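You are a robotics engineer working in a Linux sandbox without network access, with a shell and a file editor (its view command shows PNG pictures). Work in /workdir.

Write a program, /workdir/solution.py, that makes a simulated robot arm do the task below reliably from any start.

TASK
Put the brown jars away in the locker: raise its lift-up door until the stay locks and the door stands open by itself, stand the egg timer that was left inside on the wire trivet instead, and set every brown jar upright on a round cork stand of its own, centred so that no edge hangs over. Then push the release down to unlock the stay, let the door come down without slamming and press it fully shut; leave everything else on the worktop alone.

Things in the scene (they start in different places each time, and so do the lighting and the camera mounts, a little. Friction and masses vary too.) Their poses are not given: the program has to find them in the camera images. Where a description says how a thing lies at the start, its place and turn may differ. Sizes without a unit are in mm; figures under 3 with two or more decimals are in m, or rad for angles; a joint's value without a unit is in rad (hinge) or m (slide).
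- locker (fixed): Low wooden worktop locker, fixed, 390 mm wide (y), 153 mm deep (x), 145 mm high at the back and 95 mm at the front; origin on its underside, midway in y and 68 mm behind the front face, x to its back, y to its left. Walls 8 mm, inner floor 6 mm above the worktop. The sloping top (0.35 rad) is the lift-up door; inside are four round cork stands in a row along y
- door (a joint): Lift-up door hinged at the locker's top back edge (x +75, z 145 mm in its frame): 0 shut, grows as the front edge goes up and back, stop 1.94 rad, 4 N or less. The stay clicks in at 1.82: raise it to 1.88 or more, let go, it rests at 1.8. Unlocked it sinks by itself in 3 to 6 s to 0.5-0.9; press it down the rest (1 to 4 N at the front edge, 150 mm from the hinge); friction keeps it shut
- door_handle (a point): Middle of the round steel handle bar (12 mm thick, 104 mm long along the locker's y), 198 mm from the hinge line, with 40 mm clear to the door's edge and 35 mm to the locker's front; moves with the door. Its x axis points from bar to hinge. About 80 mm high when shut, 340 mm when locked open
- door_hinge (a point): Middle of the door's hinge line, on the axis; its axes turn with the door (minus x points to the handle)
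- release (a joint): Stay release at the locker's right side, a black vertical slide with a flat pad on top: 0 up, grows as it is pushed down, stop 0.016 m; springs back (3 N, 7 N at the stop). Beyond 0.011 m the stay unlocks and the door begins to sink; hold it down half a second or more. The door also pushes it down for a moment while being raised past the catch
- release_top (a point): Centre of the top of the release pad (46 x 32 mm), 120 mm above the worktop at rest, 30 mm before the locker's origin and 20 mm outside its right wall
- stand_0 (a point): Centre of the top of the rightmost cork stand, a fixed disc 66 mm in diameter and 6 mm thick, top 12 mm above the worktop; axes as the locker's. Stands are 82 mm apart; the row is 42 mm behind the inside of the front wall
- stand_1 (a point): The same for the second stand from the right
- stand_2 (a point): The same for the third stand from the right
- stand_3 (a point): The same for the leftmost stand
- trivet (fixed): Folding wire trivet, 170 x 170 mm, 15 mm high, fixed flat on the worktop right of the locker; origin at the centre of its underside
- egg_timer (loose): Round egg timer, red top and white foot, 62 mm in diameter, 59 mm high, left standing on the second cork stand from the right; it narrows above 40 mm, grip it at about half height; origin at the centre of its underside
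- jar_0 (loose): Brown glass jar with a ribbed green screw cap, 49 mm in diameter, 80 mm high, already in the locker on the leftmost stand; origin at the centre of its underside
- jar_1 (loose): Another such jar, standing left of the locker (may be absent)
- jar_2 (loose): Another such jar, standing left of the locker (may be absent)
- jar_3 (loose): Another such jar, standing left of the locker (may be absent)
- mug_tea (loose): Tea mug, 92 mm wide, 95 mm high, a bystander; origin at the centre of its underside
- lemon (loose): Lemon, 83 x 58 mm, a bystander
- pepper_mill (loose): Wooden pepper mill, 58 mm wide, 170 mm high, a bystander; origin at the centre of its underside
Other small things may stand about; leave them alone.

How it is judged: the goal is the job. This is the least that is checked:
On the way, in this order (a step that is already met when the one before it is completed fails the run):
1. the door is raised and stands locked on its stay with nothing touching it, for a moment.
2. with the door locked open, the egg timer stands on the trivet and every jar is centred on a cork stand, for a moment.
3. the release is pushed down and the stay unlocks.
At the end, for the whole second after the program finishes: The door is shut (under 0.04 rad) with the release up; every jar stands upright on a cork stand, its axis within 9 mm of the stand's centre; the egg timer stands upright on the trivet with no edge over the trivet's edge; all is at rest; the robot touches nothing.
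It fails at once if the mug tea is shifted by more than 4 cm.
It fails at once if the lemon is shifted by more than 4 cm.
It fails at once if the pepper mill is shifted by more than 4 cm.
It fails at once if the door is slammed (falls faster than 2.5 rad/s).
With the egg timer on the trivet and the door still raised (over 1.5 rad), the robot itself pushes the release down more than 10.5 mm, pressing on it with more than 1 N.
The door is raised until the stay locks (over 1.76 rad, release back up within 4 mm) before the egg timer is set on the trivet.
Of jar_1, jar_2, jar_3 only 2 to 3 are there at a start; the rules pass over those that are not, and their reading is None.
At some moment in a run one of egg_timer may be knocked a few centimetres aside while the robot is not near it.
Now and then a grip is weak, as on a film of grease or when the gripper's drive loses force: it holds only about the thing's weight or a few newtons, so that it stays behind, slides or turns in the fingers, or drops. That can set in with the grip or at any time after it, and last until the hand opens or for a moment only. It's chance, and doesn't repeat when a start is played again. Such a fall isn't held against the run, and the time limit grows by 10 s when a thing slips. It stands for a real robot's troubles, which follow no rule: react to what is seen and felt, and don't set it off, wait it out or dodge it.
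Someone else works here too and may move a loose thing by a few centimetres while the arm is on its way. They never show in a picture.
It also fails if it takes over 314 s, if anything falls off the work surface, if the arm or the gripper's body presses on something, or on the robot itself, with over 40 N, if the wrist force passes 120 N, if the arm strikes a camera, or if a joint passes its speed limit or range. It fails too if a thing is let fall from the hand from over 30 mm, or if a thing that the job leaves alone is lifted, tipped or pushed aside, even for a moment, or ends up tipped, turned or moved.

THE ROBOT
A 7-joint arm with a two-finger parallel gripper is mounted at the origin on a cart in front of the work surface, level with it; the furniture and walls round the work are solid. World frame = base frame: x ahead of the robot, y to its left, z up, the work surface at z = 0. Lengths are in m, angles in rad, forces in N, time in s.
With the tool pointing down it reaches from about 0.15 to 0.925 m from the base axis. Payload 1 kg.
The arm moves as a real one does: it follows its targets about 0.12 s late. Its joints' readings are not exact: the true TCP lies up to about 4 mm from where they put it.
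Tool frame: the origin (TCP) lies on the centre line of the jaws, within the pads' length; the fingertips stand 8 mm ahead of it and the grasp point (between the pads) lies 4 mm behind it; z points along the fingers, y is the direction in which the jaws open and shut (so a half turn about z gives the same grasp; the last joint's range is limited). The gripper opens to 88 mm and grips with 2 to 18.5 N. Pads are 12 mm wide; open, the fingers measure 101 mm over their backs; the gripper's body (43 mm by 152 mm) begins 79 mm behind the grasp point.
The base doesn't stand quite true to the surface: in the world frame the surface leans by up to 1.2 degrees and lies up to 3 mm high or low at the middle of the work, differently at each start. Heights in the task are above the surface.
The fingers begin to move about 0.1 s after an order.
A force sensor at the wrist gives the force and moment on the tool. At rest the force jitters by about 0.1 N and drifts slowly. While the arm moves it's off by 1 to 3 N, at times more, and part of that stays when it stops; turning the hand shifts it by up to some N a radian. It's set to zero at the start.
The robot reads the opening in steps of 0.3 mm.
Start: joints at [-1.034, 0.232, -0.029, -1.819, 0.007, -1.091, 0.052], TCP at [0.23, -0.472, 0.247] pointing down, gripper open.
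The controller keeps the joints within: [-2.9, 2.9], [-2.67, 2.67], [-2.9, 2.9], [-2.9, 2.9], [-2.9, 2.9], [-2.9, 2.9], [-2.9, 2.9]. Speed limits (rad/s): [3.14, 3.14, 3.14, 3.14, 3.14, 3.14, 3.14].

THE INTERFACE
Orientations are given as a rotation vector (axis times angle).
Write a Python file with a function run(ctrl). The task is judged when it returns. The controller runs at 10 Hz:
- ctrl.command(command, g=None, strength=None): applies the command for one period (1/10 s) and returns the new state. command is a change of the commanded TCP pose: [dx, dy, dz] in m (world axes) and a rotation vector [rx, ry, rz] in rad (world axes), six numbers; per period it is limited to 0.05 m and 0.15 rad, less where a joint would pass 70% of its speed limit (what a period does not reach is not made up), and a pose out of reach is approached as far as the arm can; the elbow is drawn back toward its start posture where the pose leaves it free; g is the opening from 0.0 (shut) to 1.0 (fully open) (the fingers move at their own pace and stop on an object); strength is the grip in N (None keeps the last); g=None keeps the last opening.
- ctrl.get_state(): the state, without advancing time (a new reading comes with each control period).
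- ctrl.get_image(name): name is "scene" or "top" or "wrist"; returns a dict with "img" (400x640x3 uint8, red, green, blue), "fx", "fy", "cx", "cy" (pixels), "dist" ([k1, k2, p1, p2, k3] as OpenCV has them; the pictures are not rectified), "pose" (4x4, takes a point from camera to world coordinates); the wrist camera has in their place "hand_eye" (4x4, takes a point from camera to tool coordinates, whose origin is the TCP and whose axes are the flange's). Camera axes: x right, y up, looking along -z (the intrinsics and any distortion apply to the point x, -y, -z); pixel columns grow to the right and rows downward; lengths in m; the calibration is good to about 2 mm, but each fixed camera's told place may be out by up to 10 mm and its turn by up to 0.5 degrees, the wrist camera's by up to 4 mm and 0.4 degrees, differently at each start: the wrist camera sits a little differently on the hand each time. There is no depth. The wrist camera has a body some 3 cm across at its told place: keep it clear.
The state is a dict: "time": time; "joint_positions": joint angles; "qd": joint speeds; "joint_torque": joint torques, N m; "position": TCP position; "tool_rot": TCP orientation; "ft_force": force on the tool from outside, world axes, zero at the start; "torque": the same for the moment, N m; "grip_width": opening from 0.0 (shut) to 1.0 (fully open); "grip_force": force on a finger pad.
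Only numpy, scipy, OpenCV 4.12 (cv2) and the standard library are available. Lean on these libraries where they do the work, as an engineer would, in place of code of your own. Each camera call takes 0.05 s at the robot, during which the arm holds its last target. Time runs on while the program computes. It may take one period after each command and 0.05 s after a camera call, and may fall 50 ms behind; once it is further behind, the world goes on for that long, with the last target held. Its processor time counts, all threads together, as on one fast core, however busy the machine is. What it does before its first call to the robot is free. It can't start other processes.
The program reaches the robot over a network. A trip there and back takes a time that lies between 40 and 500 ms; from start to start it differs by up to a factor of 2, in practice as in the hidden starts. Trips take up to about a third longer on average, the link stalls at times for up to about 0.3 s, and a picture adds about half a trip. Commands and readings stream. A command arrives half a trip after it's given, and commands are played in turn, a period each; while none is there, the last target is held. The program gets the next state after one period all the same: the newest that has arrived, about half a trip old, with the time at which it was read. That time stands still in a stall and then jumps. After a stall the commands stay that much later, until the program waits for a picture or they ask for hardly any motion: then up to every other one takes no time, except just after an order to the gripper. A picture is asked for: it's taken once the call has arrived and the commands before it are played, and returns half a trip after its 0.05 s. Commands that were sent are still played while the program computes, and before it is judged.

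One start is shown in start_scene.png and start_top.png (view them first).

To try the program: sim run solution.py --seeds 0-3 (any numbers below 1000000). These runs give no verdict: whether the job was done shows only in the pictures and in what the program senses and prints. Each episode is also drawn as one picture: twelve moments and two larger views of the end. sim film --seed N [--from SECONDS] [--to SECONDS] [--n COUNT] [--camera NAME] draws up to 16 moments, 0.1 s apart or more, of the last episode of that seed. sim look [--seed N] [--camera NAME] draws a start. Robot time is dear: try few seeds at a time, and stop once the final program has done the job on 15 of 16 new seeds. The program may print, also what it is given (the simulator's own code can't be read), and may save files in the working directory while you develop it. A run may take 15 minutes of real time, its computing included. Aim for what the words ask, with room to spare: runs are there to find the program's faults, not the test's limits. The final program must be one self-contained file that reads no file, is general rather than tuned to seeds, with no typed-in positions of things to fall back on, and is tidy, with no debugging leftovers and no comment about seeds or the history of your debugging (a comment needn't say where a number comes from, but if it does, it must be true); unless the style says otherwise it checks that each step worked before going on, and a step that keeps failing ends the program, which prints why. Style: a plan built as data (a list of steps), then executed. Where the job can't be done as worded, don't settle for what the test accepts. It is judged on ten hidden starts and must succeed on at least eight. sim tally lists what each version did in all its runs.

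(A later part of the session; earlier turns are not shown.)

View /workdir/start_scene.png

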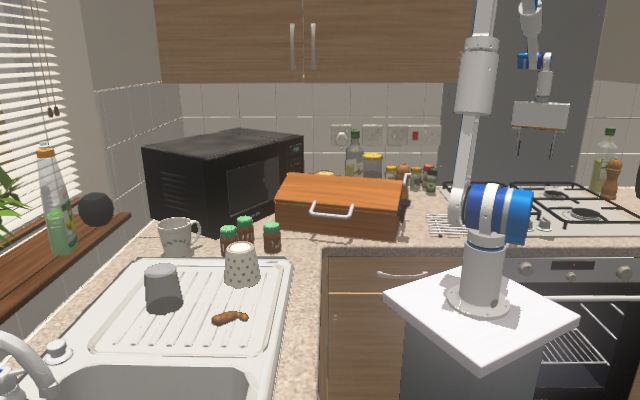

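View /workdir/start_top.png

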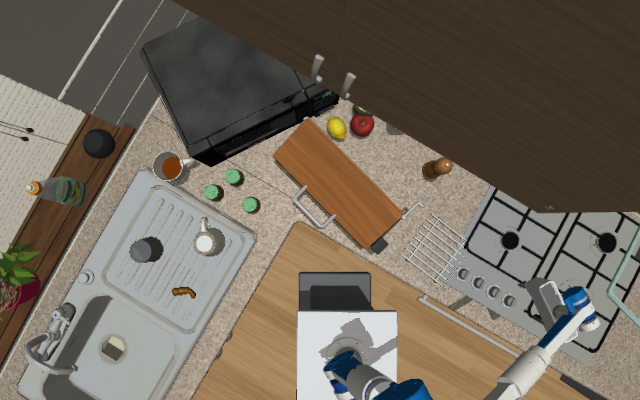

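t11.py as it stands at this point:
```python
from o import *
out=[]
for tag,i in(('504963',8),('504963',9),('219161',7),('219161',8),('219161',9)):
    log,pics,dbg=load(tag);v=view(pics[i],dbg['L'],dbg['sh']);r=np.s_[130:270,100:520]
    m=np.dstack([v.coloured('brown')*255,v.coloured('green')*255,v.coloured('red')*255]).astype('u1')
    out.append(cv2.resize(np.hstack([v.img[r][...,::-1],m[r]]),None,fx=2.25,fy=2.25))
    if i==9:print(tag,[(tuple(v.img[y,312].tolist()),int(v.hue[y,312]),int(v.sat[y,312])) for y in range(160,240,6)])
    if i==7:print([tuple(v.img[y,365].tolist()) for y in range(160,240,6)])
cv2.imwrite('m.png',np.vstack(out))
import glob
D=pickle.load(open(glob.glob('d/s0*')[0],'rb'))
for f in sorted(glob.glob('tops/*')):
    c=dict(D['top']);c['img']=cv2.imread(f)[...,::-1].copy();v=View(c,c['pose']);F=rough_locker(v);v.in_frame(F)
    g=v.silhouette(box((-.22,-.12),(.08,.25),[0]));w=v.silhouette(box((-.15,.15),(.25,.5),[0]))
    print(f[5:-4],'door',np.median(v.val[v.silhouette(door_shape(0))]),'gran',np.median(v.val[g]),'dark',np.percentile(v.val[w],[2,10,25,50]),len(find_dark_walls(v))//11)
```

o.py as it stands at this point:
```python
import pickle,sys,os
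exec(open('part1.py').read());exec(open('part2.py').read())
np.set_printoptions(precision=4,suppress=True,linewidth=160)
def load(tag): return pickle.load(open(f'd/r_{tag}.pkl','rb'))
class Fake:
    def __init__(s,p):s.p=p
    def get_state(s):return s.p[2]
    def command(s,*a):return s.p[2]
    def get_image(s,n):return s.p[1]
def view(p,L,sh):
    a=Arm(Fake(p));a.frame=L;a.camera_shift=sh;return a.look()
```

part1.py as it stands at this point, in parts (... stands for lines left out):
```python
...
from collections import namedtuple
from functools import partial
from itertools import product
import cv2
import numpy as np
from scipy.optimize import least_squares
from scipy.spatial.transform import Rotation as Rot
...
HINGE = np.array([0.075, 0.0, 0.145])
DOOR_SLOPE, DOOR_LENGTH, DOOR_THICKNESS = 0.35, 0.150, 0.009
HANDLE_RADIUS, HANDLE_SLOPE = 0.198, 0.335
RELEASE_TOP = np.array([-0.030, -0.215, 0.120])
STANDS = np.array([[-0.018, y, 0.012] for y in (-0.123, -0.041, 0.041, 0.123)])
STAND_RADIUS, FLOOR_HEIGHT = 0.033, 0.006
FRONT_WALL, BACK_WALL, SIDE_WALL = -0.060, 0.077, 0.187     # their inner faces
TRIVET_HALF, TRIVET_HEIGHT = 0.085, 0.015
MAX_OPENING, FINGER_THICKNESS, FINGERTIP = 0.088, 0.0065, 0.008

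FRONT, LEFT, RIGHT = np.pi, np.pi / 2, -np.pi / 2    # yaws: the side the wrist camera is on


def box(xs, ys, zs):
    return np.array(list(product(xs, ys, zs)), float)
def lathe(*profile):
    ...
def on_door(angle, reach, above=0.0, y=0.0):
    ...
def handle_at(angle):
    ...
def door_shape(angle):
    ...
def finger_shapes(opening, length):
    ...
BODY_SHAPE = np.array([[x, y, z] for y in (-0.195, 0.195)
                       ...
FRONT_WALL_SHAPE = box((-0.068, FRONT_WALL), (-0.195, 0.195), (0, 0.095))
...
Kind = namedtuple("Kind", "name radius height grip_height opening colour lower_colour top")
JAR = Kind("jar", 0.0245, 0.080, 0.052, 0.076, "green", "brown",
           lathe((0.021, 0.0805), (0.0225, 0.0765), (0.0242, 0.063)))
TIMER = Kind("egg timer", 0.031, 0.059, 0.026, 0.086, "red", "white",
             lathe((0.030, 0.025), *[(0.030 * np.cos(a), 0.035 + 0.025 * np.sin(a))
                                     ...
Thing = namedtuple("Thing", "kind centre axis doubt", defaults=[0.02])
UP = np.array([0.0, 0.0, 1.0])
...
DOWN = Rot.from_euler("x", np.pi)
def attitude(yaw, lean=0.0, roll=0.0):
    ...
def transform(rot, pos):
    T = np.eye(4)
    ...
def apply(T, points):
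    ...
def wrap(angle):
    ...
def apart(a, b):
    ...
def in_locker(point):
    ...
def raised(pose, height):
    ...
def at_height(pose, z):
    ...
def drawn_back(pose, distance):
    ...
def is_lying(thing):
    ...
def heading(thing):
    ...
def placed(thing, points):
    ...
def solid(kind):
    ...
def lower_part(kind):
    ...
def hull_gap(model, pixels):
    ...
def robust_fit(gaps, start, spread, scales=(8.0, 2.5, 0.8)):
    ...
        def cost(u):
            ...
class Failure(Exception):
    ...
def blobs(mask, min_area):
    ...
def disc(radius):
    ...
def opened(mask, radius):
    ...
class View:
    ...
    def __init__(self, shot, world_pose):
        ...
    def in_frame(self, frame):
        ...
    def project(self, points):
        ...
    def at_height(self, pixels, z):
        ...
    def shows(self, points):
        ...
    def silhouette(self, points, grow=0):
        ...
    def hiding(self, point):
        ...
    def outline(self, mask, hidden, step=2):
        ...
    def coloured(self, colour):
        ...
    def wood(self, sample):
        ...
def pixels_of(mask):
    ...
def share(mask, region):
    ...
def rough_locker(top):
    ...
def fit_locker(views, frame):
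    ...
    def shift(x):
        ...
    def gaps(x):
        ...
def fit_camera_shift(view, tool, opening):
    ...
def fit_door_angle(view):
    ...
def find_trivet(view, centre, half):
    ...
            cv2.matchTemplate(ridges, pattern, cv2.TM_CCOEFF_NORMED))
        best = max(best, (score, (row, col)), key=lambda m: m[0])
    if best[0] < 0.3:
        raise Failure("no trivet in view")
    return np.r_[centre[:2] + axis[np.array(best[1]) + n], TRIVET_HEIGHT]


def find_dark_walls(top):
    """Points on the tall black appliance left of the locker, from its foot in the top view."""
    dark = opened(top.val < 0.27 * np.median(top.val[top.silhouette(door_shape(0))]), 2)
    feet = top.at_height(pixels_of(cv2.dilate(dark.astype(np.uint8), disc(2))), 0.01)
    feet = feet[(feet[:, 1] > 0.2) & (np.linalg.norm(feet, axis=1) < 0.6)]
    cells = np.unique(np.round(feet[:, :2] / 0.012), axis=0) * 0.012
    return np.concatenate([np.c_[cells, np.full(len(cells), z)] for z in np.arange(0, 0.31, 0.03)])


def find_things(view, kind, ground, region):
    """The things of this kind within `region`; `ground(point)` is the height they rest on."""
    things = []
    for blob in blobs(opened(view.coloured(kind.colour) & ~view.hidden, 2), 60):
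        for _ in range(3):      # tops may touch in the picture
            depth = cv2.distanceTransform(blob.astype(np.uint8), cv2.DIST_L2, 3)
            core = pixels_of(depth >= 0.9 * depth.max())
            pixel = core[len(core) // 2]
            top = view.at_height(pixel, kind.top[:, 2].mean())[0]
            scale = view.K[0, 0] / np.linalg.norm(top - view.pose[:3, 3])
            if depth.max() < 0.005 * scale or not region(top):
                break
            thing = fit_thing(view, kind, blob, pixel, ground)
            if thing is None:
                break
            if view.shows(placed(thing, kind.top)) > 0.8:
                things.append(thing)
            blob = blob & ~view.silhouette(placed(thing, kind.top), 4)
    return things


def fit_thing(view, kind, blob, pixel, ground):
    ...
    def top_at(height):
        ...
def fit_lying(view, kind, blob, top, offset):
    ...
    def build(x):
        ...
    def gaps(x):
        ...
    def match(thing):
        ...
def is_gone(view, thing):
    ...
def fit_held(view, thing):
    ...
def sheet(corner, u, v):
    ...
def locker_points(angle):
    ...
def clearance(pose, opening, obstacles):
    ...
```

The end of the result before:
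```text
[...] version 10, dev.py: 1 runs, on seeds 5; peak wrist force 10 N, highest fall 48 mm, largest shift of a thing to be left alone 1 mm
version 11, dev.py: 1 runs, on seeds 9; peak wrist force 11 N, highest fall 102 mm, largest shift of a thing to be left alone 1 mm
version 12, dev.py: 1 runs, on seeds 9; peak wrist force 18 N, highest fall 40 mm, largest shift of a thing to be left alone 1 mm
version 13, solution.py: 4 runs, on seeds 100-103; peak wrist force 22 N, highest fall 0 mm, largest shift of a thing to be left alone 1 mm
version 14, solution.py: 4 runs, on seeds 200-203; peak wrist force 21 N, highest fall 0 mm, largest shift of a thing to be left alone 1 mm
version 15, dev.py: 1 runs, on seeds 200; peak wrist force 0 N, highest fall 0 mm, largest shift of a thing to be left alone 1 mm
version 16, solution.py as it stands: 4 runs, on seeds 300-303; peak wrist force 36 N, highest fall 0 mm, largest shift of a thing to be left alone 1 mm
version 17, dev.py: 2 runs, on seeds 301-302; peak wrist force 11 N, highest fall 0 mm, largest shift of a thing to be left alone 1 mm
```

```bash
cd /workdir && python3 t11.py | head -8; cp m.png m1.png; python3 - <<'E'
import cv2,numpy as np
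ims=[cv2.imread(f'tops/{s}.png') for s in (300,401,425,434,436,1)]
cv2.imwrite('m.png',np.vstack([np.hstack(ims[:3]),np.hstack(ims[3:])]))
E
ls tops | head -3
```

View /workdir/m.png

View /workdir/m1.png

```text
504963 [((192, 143, 111), 12, 108), ((166, 129, 114), 8, 81), ((161, 93, 75), 6, 134), ((189, 97, 79), 5, 148), ((224, 103, 87), 4, 156), ((226, 101, 85), 4, 159), ((234, 104, 88), 3, 159), ((236, 103, 87), 3, 161), ((237, 103, 87), 3, 162), ((182, 85, 68), 4, 158), ((177, 84, 67), 5, 159), ((157, 90, 69), 7, 143), ((156, 98, 70), 10, 140), ((167, 107, 75), 10, 139)]
[(245, 230, 165), (101, 74, 53), (108, 76, 56), (114, 131, 99), (137, 169, 127), (138, 169, 126), (139, 171, 127), (145, 171, 130), (142, 169, 127), (144, 170, 128), (137, 168, 125), (142, 169, 127), (230, 162, 107), (237, 170, 112)]
219161 [((136, 68, 55), 5, 148), ((147, 68, 57), 4, 157), ((176, 73, 61), 3, 167), ((182, 74, 63), 3, 168), ((185, 74, 63), 3, 169), ((188, 73, 61), 3, 171), ((184, 72, 60), 3, 172), ((178, 70, 58), 3, 172), ((170, 68, 55), 3, 173), ((144, 61, 48), 4, 169), ((219, 149, 98), 13, 140), ((233, 164, 108), 14, 136), ((229, 161, 105), 13, 139), ((235, 168, 110), 14, 136)]
1 door 137.0 gran 145.0 dark [ 4. 15. 47. 57.] 236
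10 door 151.0 gran 151.0 dark [25. 34. 53. 60.] 211
11 door 146.0 gran 141.0 dark [ 6. 16. 46. 59.] 303
12 door 146.0 gran 165.0 dark [ 6. 16. 49. 55.] 251
2 door 166.0 gran 147.0 dark [ 6. 14. 48. 58.] 303
1.png
10.png
11.png
```

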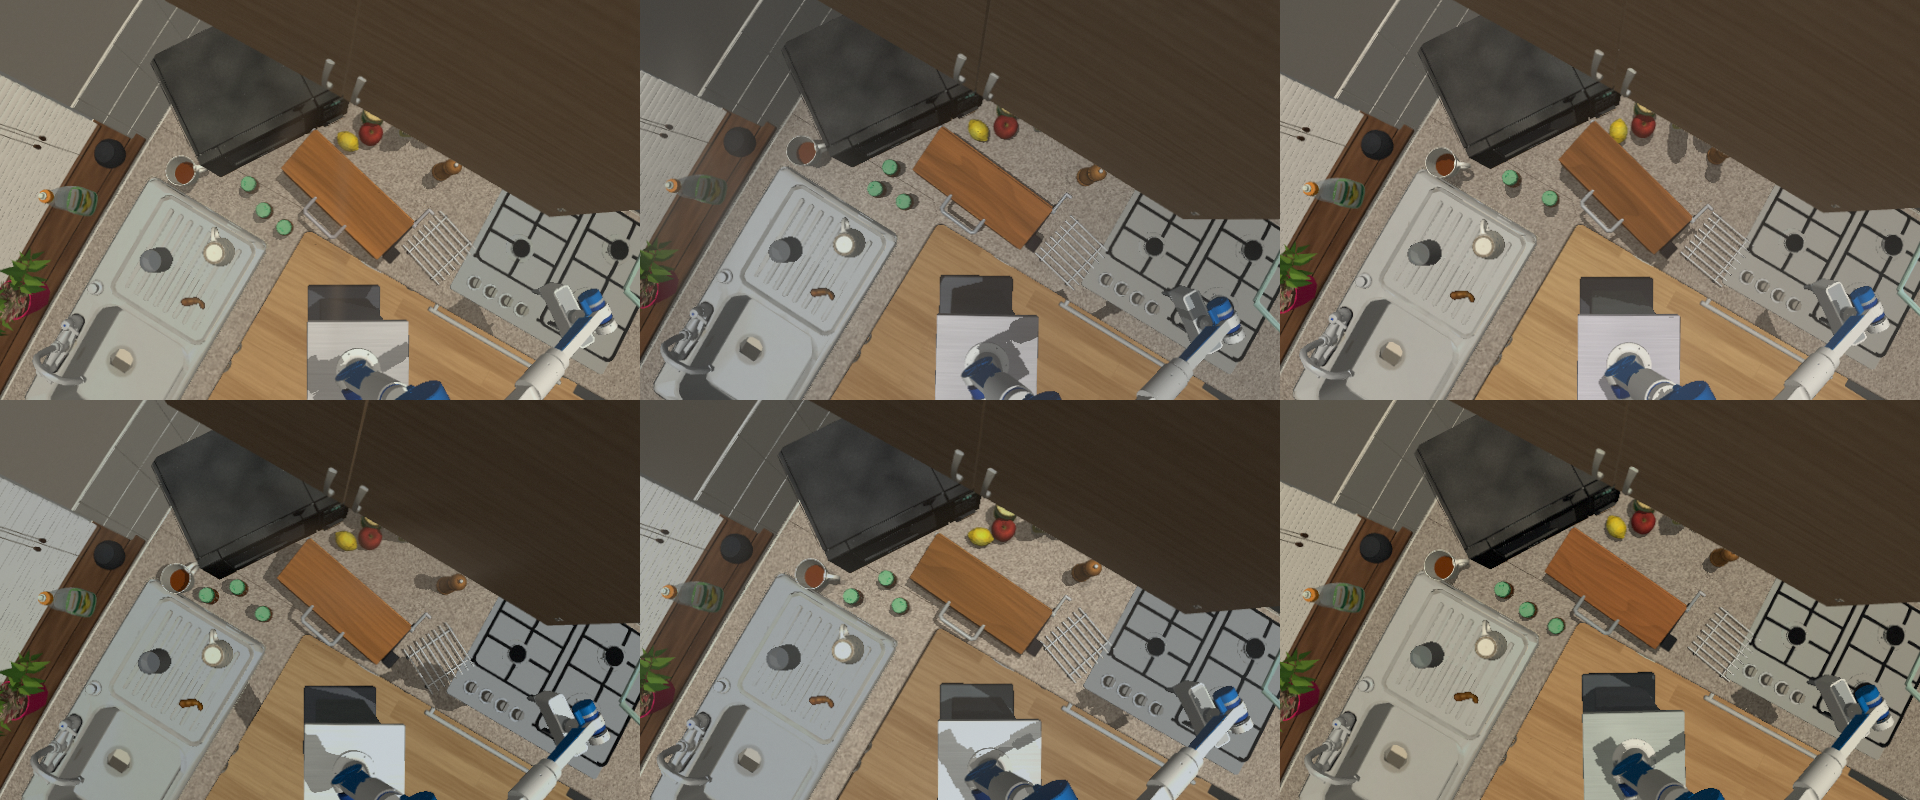

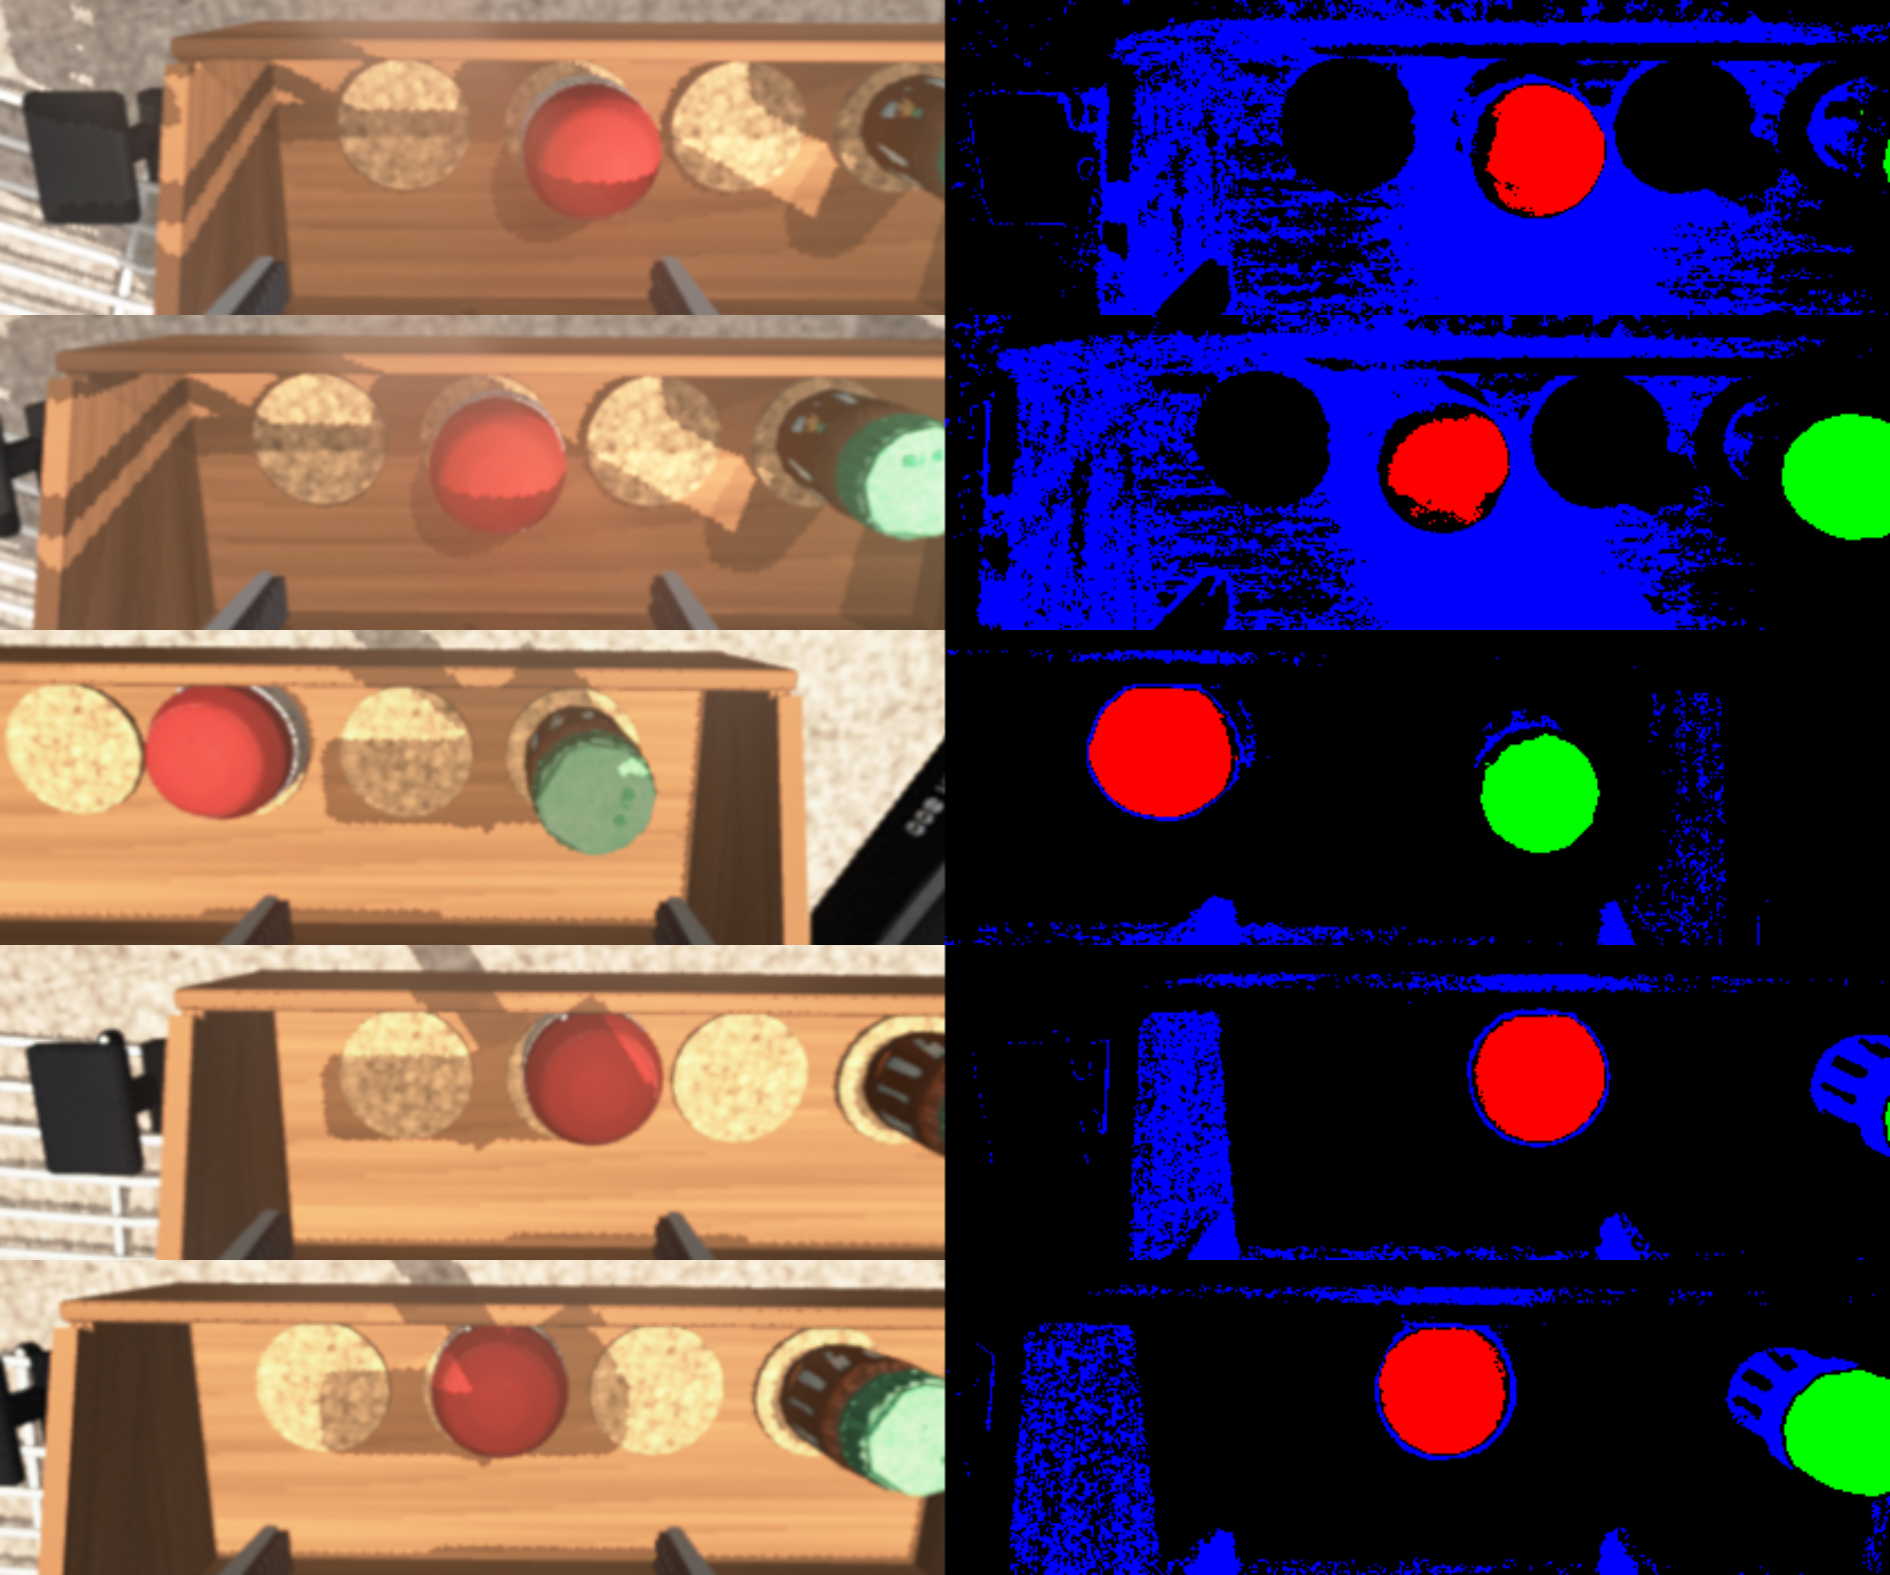

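```bash
cd /workdir && cp part1.py part1_old.py && cp part3.py part3_old.py && python3 - <<'E'
s=open('part1.py').read()
a=s.index('def find_dark_walls');b=s.index('def find_things')
s=s[:a]+'''def find_dark_walls(top):
    """Points on the tall black appliance left of the locker, from its foot in the top view."""
    beside = top.silhouette(box((-0.15, 0.15), (0.25, 0.55), [0]))
    black = np.percentile(top.val[beside], 40)
    dark = blobs(opened(top.val < black + 14, 3), 3000)
    if not dark or black > 0.55 * np.percentile(top.val[beside], 95):
        raise Failure("the appliance beside the locker is not in view")
    body = max(dark, key=lambda blob: share(blob, beside)).astype(np.uint8)
    feet = top.at_height(pixels_of(cv2.dilate(body, disc(1)) > body), 0.01)
    feet = feet[(feet[:, 1] > 0.2) & (np.linalg.norm(feet, axis=1) < 0.6)]
    cells = np.unique(np.round(feet[:, :2] / 0.008), axis=0) * 0.008
    return np.concatenate([np.c_[cells, np.full(len(cells), z)] for z in np.arange(0, 0.31, 0.03)])


'''+s[b:]
open('part1.py','w').write(s)
E
cat > t12.py <<'E'
from o import *
import glob
D=pickle.load(open(glob.glob('d/s0*')[0],'rb'));out=[]
for f in sorted(glob.glob('tops/*')):
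    c=dict(D['top']);c['img']=cv2.imread(f)[...,::-1].copy();v=View(c,c['pose']);F=rough_locker(v);v.in_frame(F)
    be=v.silhouette(box((-0.15, 0.15), (0.25, 0.55), [0]))
    w=find_dark_walls(v);print(f[5:-4],np.percentile(v.val[be],[20,40,60,95]),len(w)//11,end=' | ')
    im=cv2.resize(v.img[...,::-1],None,fx=1.2,fy=1.2)
    for p in v.project(w[w[:,2]==0]+[0,0,.01])*1.2:im[int(p[1]),int(p[0])]=(0,0,255)
    im=im[90:270,170:410].copy();cv2.putText(im,f[5:-4],(2,175),0,.5,(255,0,0),2);out.append(im)
while len(out)%8:out.append(out[0]*0)
cv2.imwrite('m.png',np.vstack([np.hstack(out[i:i+8]) for i in range(0,len(out),8)]))
E
python3 t12.py
```

View /workdir/m.png

```text
1 [ 45.  56.  62. 141.] 199 | 10 [ 51.  59.  64. 148.] 216 | 
Traceback (most recent call last):
  File "/workdir/t12.py", line 7, in <module>
    w=find_dark_walls(v);print(f[5:-4],np.percentile(v.val[be],[20,40,60,95]),len(w)//11,end=' | ')
  File "<string>", line 387, in find_dark_walls
o.Failure: the appliance beside the locker is not in view
```

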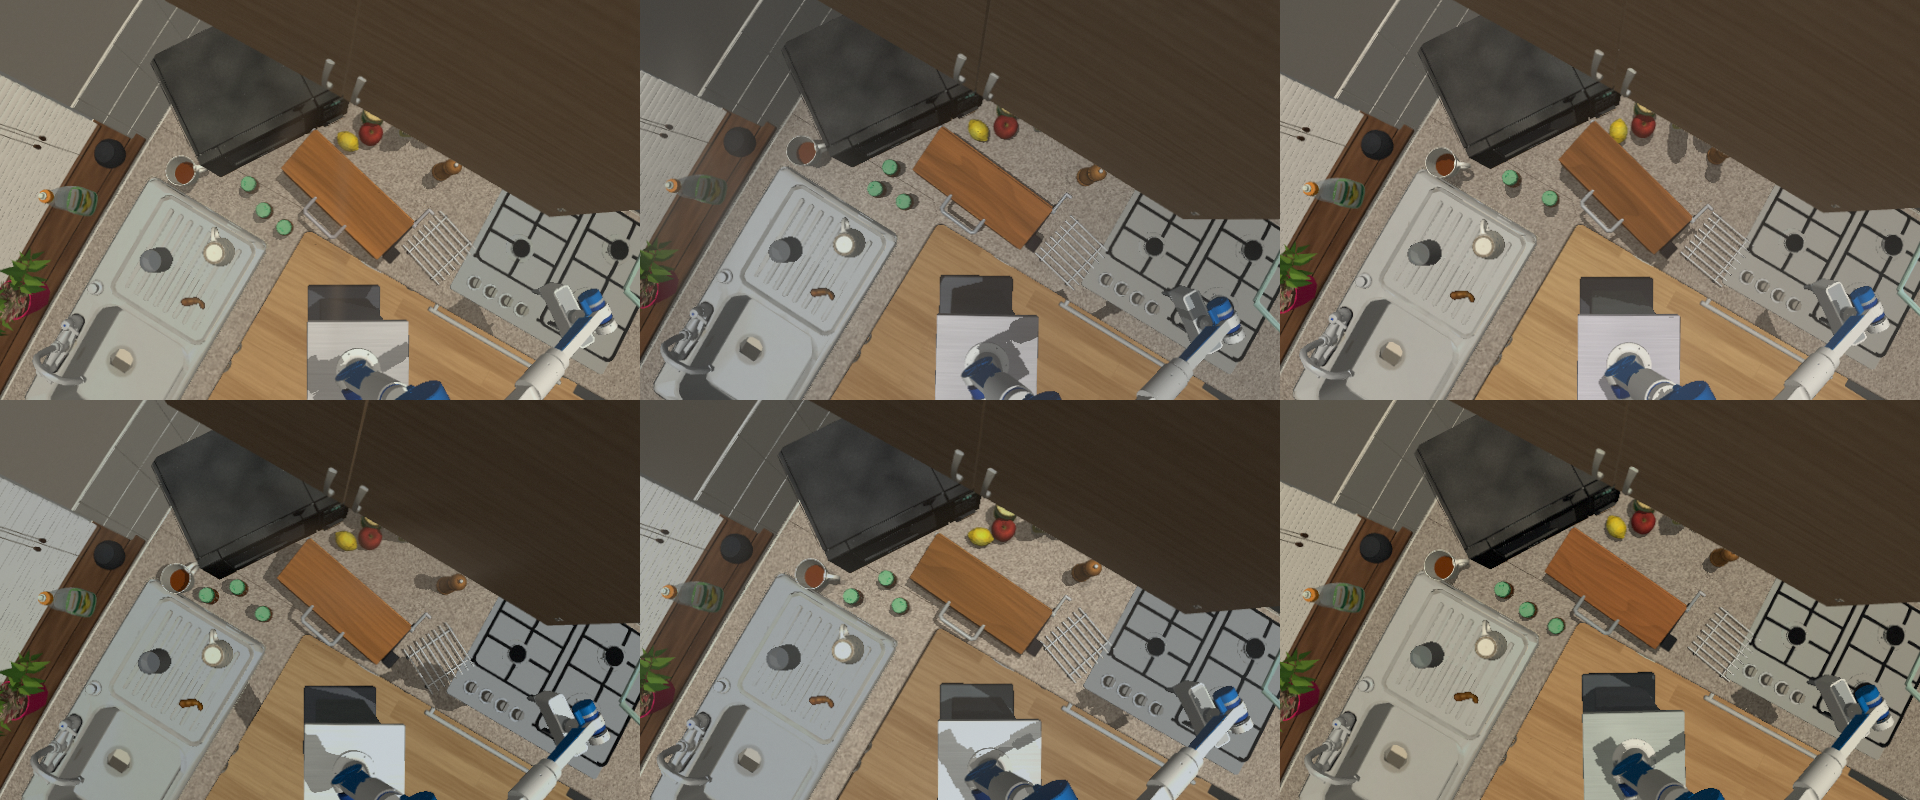

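```bash
cd /workdir && sed -i 's/    if not dark or black > 0.55 \* np.percentile(top.val\[beside\], 95):/    if not dark:/' part1.py && python3 t12.py
```

View /workdir/m.png

```text
1 [ 45.  56.  62. 141.] 199 | 10 [ 51.  59.  64. 148.] 216 | 11 [43. 57. 62. 74.] 303 | 12 [48. 54. 59. 69.] 220 | 2 [45. 56. 61. 89.] 275 | 3 [48. 55. 59. 69.] 499 | 300 [56. 60. 64. 74.] 264 | 301 [ 36.  53.  58. 139.] 198 | 302 [ 36.  49.  54. 181.] 140 | 4 [48. 54. 58. 67.] 208 | 400 [ 51.  58.  64. 103.] 335 | 401 [ 50.  56.  62. 139.] 201 | 402 [45. 49. 54. 64.] 203 | 403 [41. 45. 48. 55.] 177 | 404 [ 45.  53.  57. 131.] 143 | 405 [ 37.  53.  59. 152.] 207 | 406 [ 36.  47.  52. 151.] 475 | 407 [ 37.  58.  63. 161.] 451 | 408 [48. 54. 58. 80.] 234 | 409 [ 31.  49.  55. 131.] 198 | 410 [ 39.  51.  57. 162.] 180 | 411 [ 43.   51.   56.  141.8] 204 | 412 [44. 50. 55. 64.] 222 | 413 [42. 53. 58. 70.] 284 | 414 [ 46.  51.  55. 119.] 148 | 415 [ 51.    59.    64.   114.15] 233 | 416 [44. 53. 58. 68.] 234 | 417 [ 46.  56.  61. 136.] 219 | 418 [47. 55. 60. 69.] 547 | 419 [ 43.  49.  53. 137.] 194 | 420 [43. 50. 54. 65.] 327 | 421 [ 30.  46.  51. 167.] 164 | 422 [ 35.  45.  49. 136.] 206 | 423 [ 48.  52.  57. 163.] 223 | 424 [44. 50. 55. 65.] 231 | 425 [ 53.  62.  66. 133.] 249 | 426 [ 39.  44.  48. 137.] 185 | 427 [ 38.  45.  49. 111.] 147 | 428 [ 50.  58.  63. 142.] 261 | 429 [ 39.  51.  57. 157.] 200 | 430 [ 48.  54.  59. 145.] 190 | 431 [ 40.  57.  64. 149.] 237 | 432 [ 52.  57.  62. 158.] 246 | 433 [ 42.  55.  61. 155.] 219 | 434 [ 48.  52.  56. 123.] 212 | 435 [ 40.  48.  52. 147.] 130 | 436 [ 45.  54.  59. 160.] 161 | 5 [ 44.  53.  58. 177.] 128 | 6 [ 41.  45.  50. 139.] 161 | 7 [41. 46. 50. 59.] 158 | 8 [ 46.  55.  60. 178.] 160 | 9 [ 41.  53.  58. 163.] 178 |
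```

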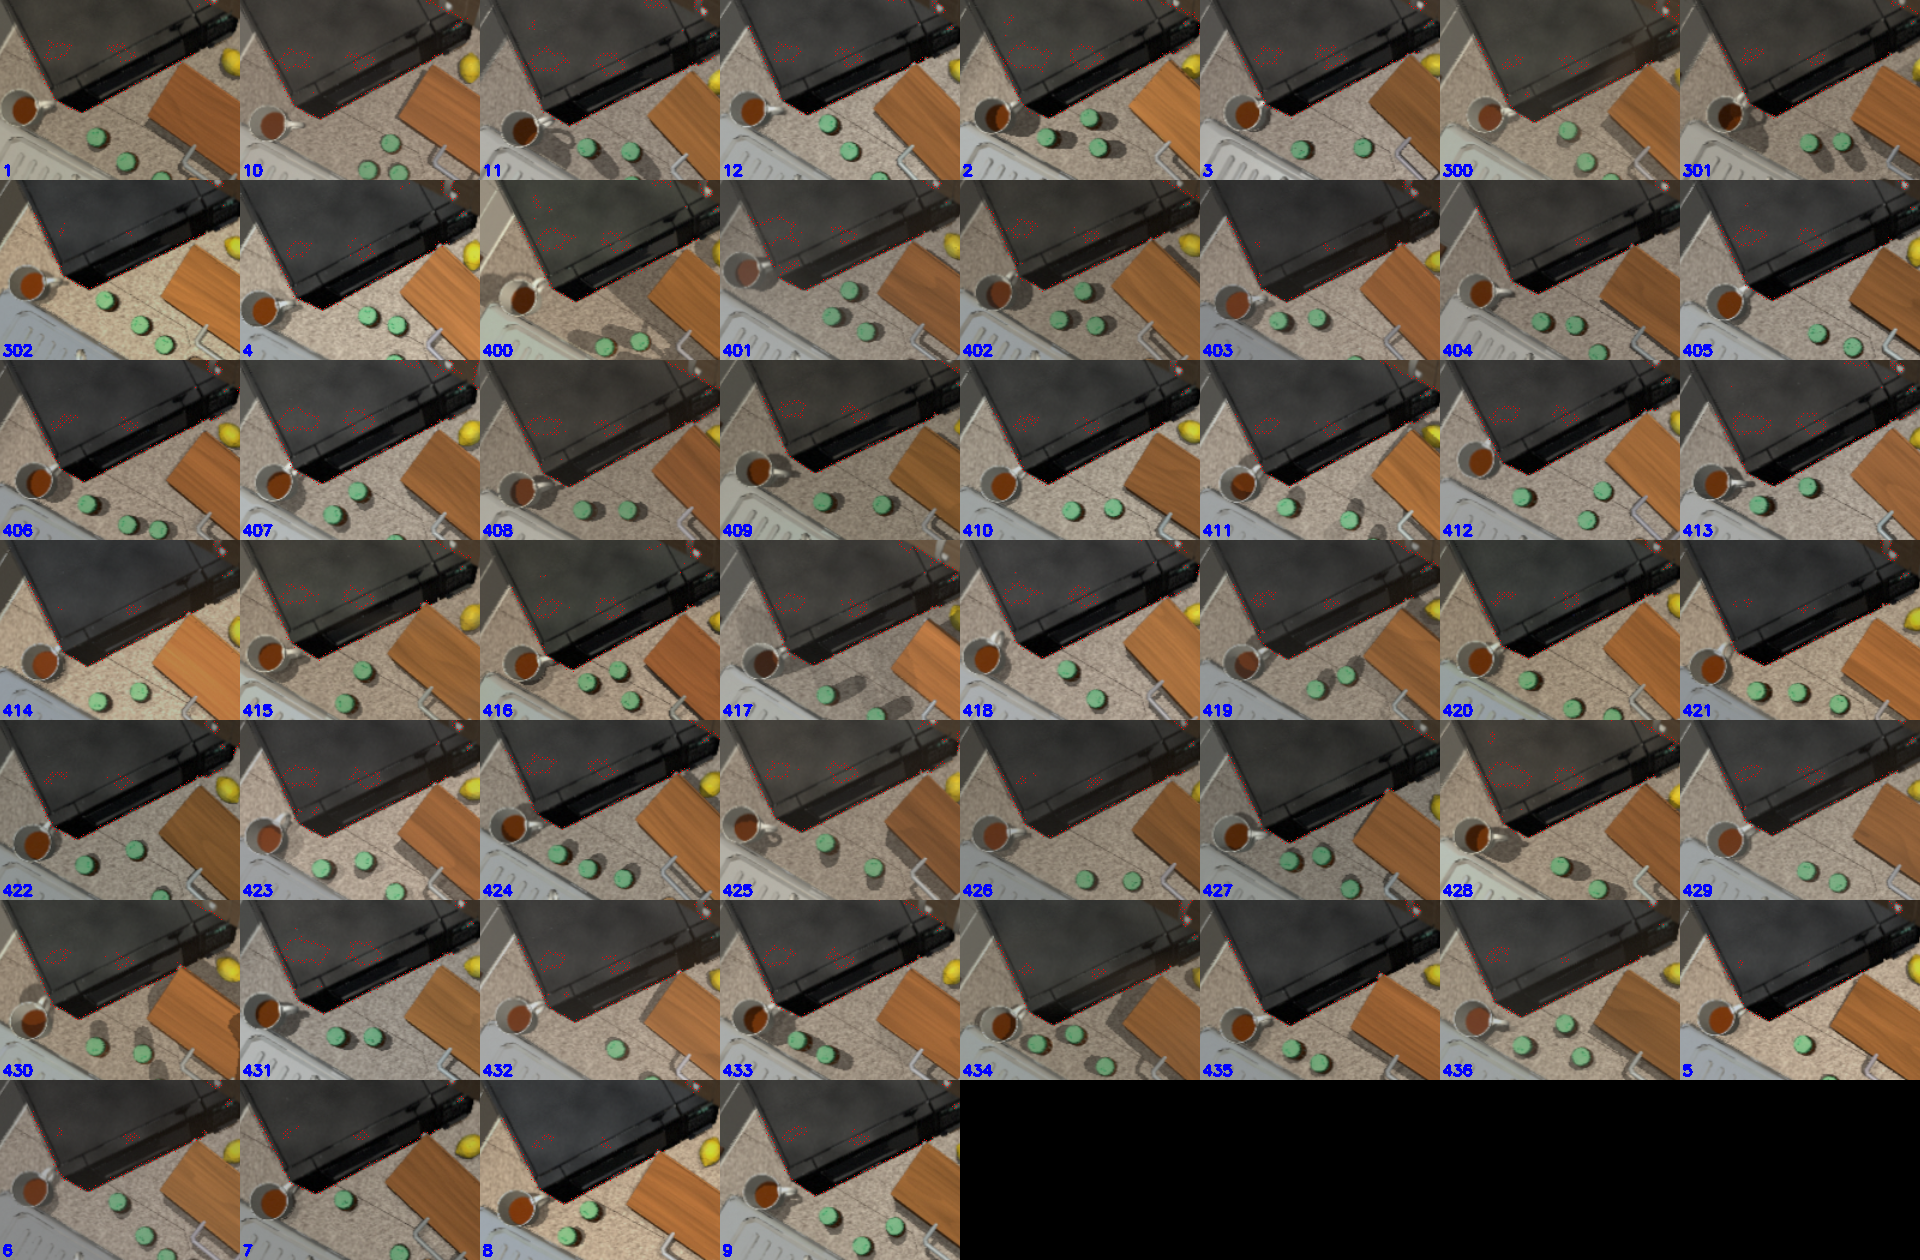

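```bash
cd /workdir && python3 - <<'E'
s=open('part1.py').read()
s=s.replace('''    feet = top.at_height(pixels_of(cv2.dilate(body, disc(1)) > body), 0.01)
''','''    edge = cv2.findContours(cv2.dilate(body, disc(2)), cv2.RETR_EXTERNAL, cv2.CHAIN_APPROX_NONE)[0]
    feet = top.at_height(edge[0], 0.01)
''')
s=s.replace('''def find_things''','''def find_mug(top):
    """Points on the mug beyond the jars, from its round rim in the top view; none if unseen."""
    region = box((-0.35, 0), (0.3, 0.6), [MUG_HEIGHT])
    radius = MUG_RADIUS * top.K[0, 0] / np.linalg.norm(region.mean(0) - top.pose[:3, 3])
    circles = cv2.HoughCircles(cv2.GaussianBlur(top.b.astype(np.uint8), (0, 0), 1),
                               cv2.HOUGH_GRADIENT, 1, radius, param1=40, param2=10,
                               minRadius=int(0.85 * radius), maxRadius=int(1.25 * radius))
    inside = top.silhouette(region)
    for col, row, _ in [] if circles is None else circles[0]:       # the strongest come first
        if inside[int(row), int(col)]:
            print(radius,_,end=' ')#D
            foot = top.at_height([col, row], MUG_HEIGHT)[0] - UP * MUG_HEIGHT
            return foot + lathe(*[(MUG_RADIUS + 0.01, z) for z in np.linspace(0, MUG_HEIGHT, 8)])
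    return np.zeros((0, 3))


def find_things''',1)
s=s.replace("MAX_OPENING, FINGER_T","MUG_RADIUS, MUG_HEIGHT = 0.046, 0.095\nMAX_OPENING, FINGER_T",1)
open('part1.py','w').write(s)
s=open('t12.py').read()
s=s.replace("print(f[5:-4],np.percentile(v.val[be],[20,40,60,95]),len(w)//11,end=' | ')","m=find_mug(v);js=find_things(v,JAR,lambda p:0,lambda p:-.45<p[0]<.04 and .1<p[1]<.5);print(f[5:-4],len(w)//11,m.mean(0)[:2],len(js),round(min(apart(j.centre,m.mean(0)) for j in js),3))")
s=s.replace("w[w[:,2]==0]+[0,0,.01]","np.r_[w[w[:,2]==0]+[0,0,.01],m[-32:]]").replace("im[int(p[1]),int(p[0])]=(0,0,255)","cv2.circle(im,(int(p[0]),int(p[1])),1,(0,0,255))").replace('170:410','150:390')
open('t12.py','w').write(s)
E
python3 t12.py
```

View /workdir/m.png

```text
15.009527022212145 14.1 1 108 [-0.2378  0.461 ] 2 0.191
15.079433533586203 15.2 10 147 [-0.2657  0.4458] 3 0.266
15.121900606641946 14.1 11 132 [-0.3232  0.3812] 2 0.16
14.980463558748047 15.1 12 101 [-0.291   0.3979] 2 0.186
15.086104212331186 14.1    lying? [-0.1678  0.2275  0.0245] 1.395175601254043 0.16184971098265896
   lying? [-0.2674  0.2724  0.0245] 1.7962806673895768 0.15789473684210525
2 169 [-0.2741  0.3546] 3 0.064
15.060182978750198 13.8 3 176 [-0.3069  0.3915] 2 0.16
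15.098543055198382 14.1    lying? [-0.1999  0.2524  0.0245] -0.41808916551610537 0.12359550561797752
   lying? [-0.1745  0.1444  0.0245] 2.8007931097481444 0.13202247191011235
300 137 [-0.2804  0.4034] 2 0.199
15.183035009731306 17.4    lying? [-0.1216  0.2131  0.0245] -1.9899930482024903 0.1531791907514451
301 144 [-0.2495  0.3749] 2 0.143
15.09477968957633 14.0 302 110 [-0.2294  0.4775] 3 0.186
15.058977369162799 15.0 4 112 [-0.3435  0.4147] 2 0.261
15.126719584324215 14.1    lying? [-0.2268  0.173   0.0245] 2.163591522528277 0.1396011396011396
400 98 [-0.2832  0.4295] 2 0.241
15.061296531377096 14.0 401 138 [-0.2291  0.4917] 3 0.241
14.958570902663649 14.1    lying? [-0.1487  0.2675  0.0245] -0.9470056380703723 0.10979228486646884
402 149 [-0.2855  0.3857] 3 0.167
15.019379125948186 13.4    lying? [-0.1802  0.207   0.0245] 2.5532010475138143 0.14647887323943662
403 117 [-0.3193  0.381 ] 2 0.115
15.076378536853642 14.1 404 86 [-0.2422  0.4392] 3 0.169
15.171063721880945 15.2 405 90 [-0.25    0.4329] 2 0.228
15.136404320830943 14.1 406 137 [-0.2809  0.4407] 3 0.138
15.108017491314149 16.3 407 192 [-0.2816  0.4328] 3 0.161
15.093509849482043 13.0 408 165 [-0.3337  0.5589] 2 0.336
15.167599166060283 17.4 409 147 [-0.3496  0.3492] 2 0.143
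15.148359532588515 16.3 410 91 [-0.2369  0.4358] 2 0.173
15.134631421551415 17.4 411 161 [-0.2998  0.4041] 2 0.115
15.038034909830374 14.1 412 149 [-0.2904  0.4217] 3 0.139
15.142435273594419 14.1 413 134 [-0.3266  0.4241] 2 0.122
15.04806640661819 14.6 414 92 [-0.2469  0.4066] 2 0.167
14.983366576273037 14.0 415 158 [-0.2629  0.4251] 2 0.224
15.10927705180415 14.1 416 97 [-0.2787  0.4002] 3 0.157
15.198660698944218 14.1 417 152 [-0.2581  0.4507] 2 0.174
15.029060784427418 13.8 418 197 [-0.3478  0.4056] 2 0.204
15.094881366559765 13.0    lying? [-0.1537  0.1791  0.0245] 0.9973849855774979 0.15835777126099707
   lying? [-0.2294  0.2128  0.0245] 1.0637682957023786 0.15942028985507245
419 150 [-0.2773  0.405 ] 2 0.185
15.060083365442654 15.2    lying? [-0.2633  0.3127  0.0245] -1.5945341293296942 0.11797752808988764
420 117 [-0.307   0.3931] 2 0.124
15.15022495298484 14.1 421 102 [-0.254   0.4626] 3 0.123
15.059455483729176 14.1 422 120 [-0.3029  0.4022] 2 0.13
15.061675553628772 14.7 423 123 [-0.2911  0.4392] 3 0.153
14.96318721916272 14.0 424 149 [-0.3022  0.4015] 3 0.131
15.035929790635164 13.6    lying? [-0.2221  0.2451  0.0245] 1.4483184259066517 0.1529745042492918
   lying? [-0.1623  0.1641  0.0245] -2.151759451783584 0.1329639889196676
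425 149 [-0.3256  0.4348] 2 0.202
15.13201750901843 14.1 426 112 [-0.3056  0.4442] 2 0.249
15.049963408010827 17.4 427 141 [-0.2414  0.4344] 3 0.146
15.093765896074094 13.8 428 184 [-0.2985  0.427 ] 2 0.221
15.189176359071164 13.8 429 121 [-0.2496  0.4478] 2 0.207
14.997774059470162 15.2    lying? [-0.1587  0.1852  0.0245] -1.482791699985799 0.14730878186968838
430 145 [-0.2496  0.4248] 2 0.171
15.133383969602859 16.0 431 131 [-0.2691  0.4768] 2 0.178
15.141133552870896 14.1 432 89 [-0.258   0.4546] 1 0.256
15.071021657493278 13.8 433 150 [-0.2462  0.4465] 2 0.123
15.113564774718483 14.1 434 89 [-0.2712  0.4188] 3 0.102
15.052761056109565 17.4 435 92 [-0.2069  0.3117] 2 0.026
15.077152938059687 14.1    lying? [-0.1915  0.1877  0.0245] -0.12303885384699331 0.1518624641833811
436 89 [-0.2336  0.4451] 3 0.131
15.043887740512458 17.4    lying? [-0.1957  0.0924  0.0245] 1.6439323606154355 0.20977011494252873
5 87 [-0.2149  0.4209] 2 0.205
15.054492764603575 13.0    lying? [-0.1602  0.1549  0.0245] 2.9362004803319453 0.1601123595505618
6 121 [-0.2605  0.4181] 2 0.187
14.922506155823127 14.0 7 131 [-0.2999  0.3747] 1 0.177
15.01643572174747 15.2    lying? [-0.1124  0.2657  0.0245] 2.840940587338449 0.14084507042253522
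8 94 [-0.2333  0.403 ] 2 0.129
15.153651378694892 15.2    lying? [-0.2342  0.3061  0.0245] -0.4311706740212025 0.1440677966101695
9 99 [-0.2577  0.4417] 3 0.161
```

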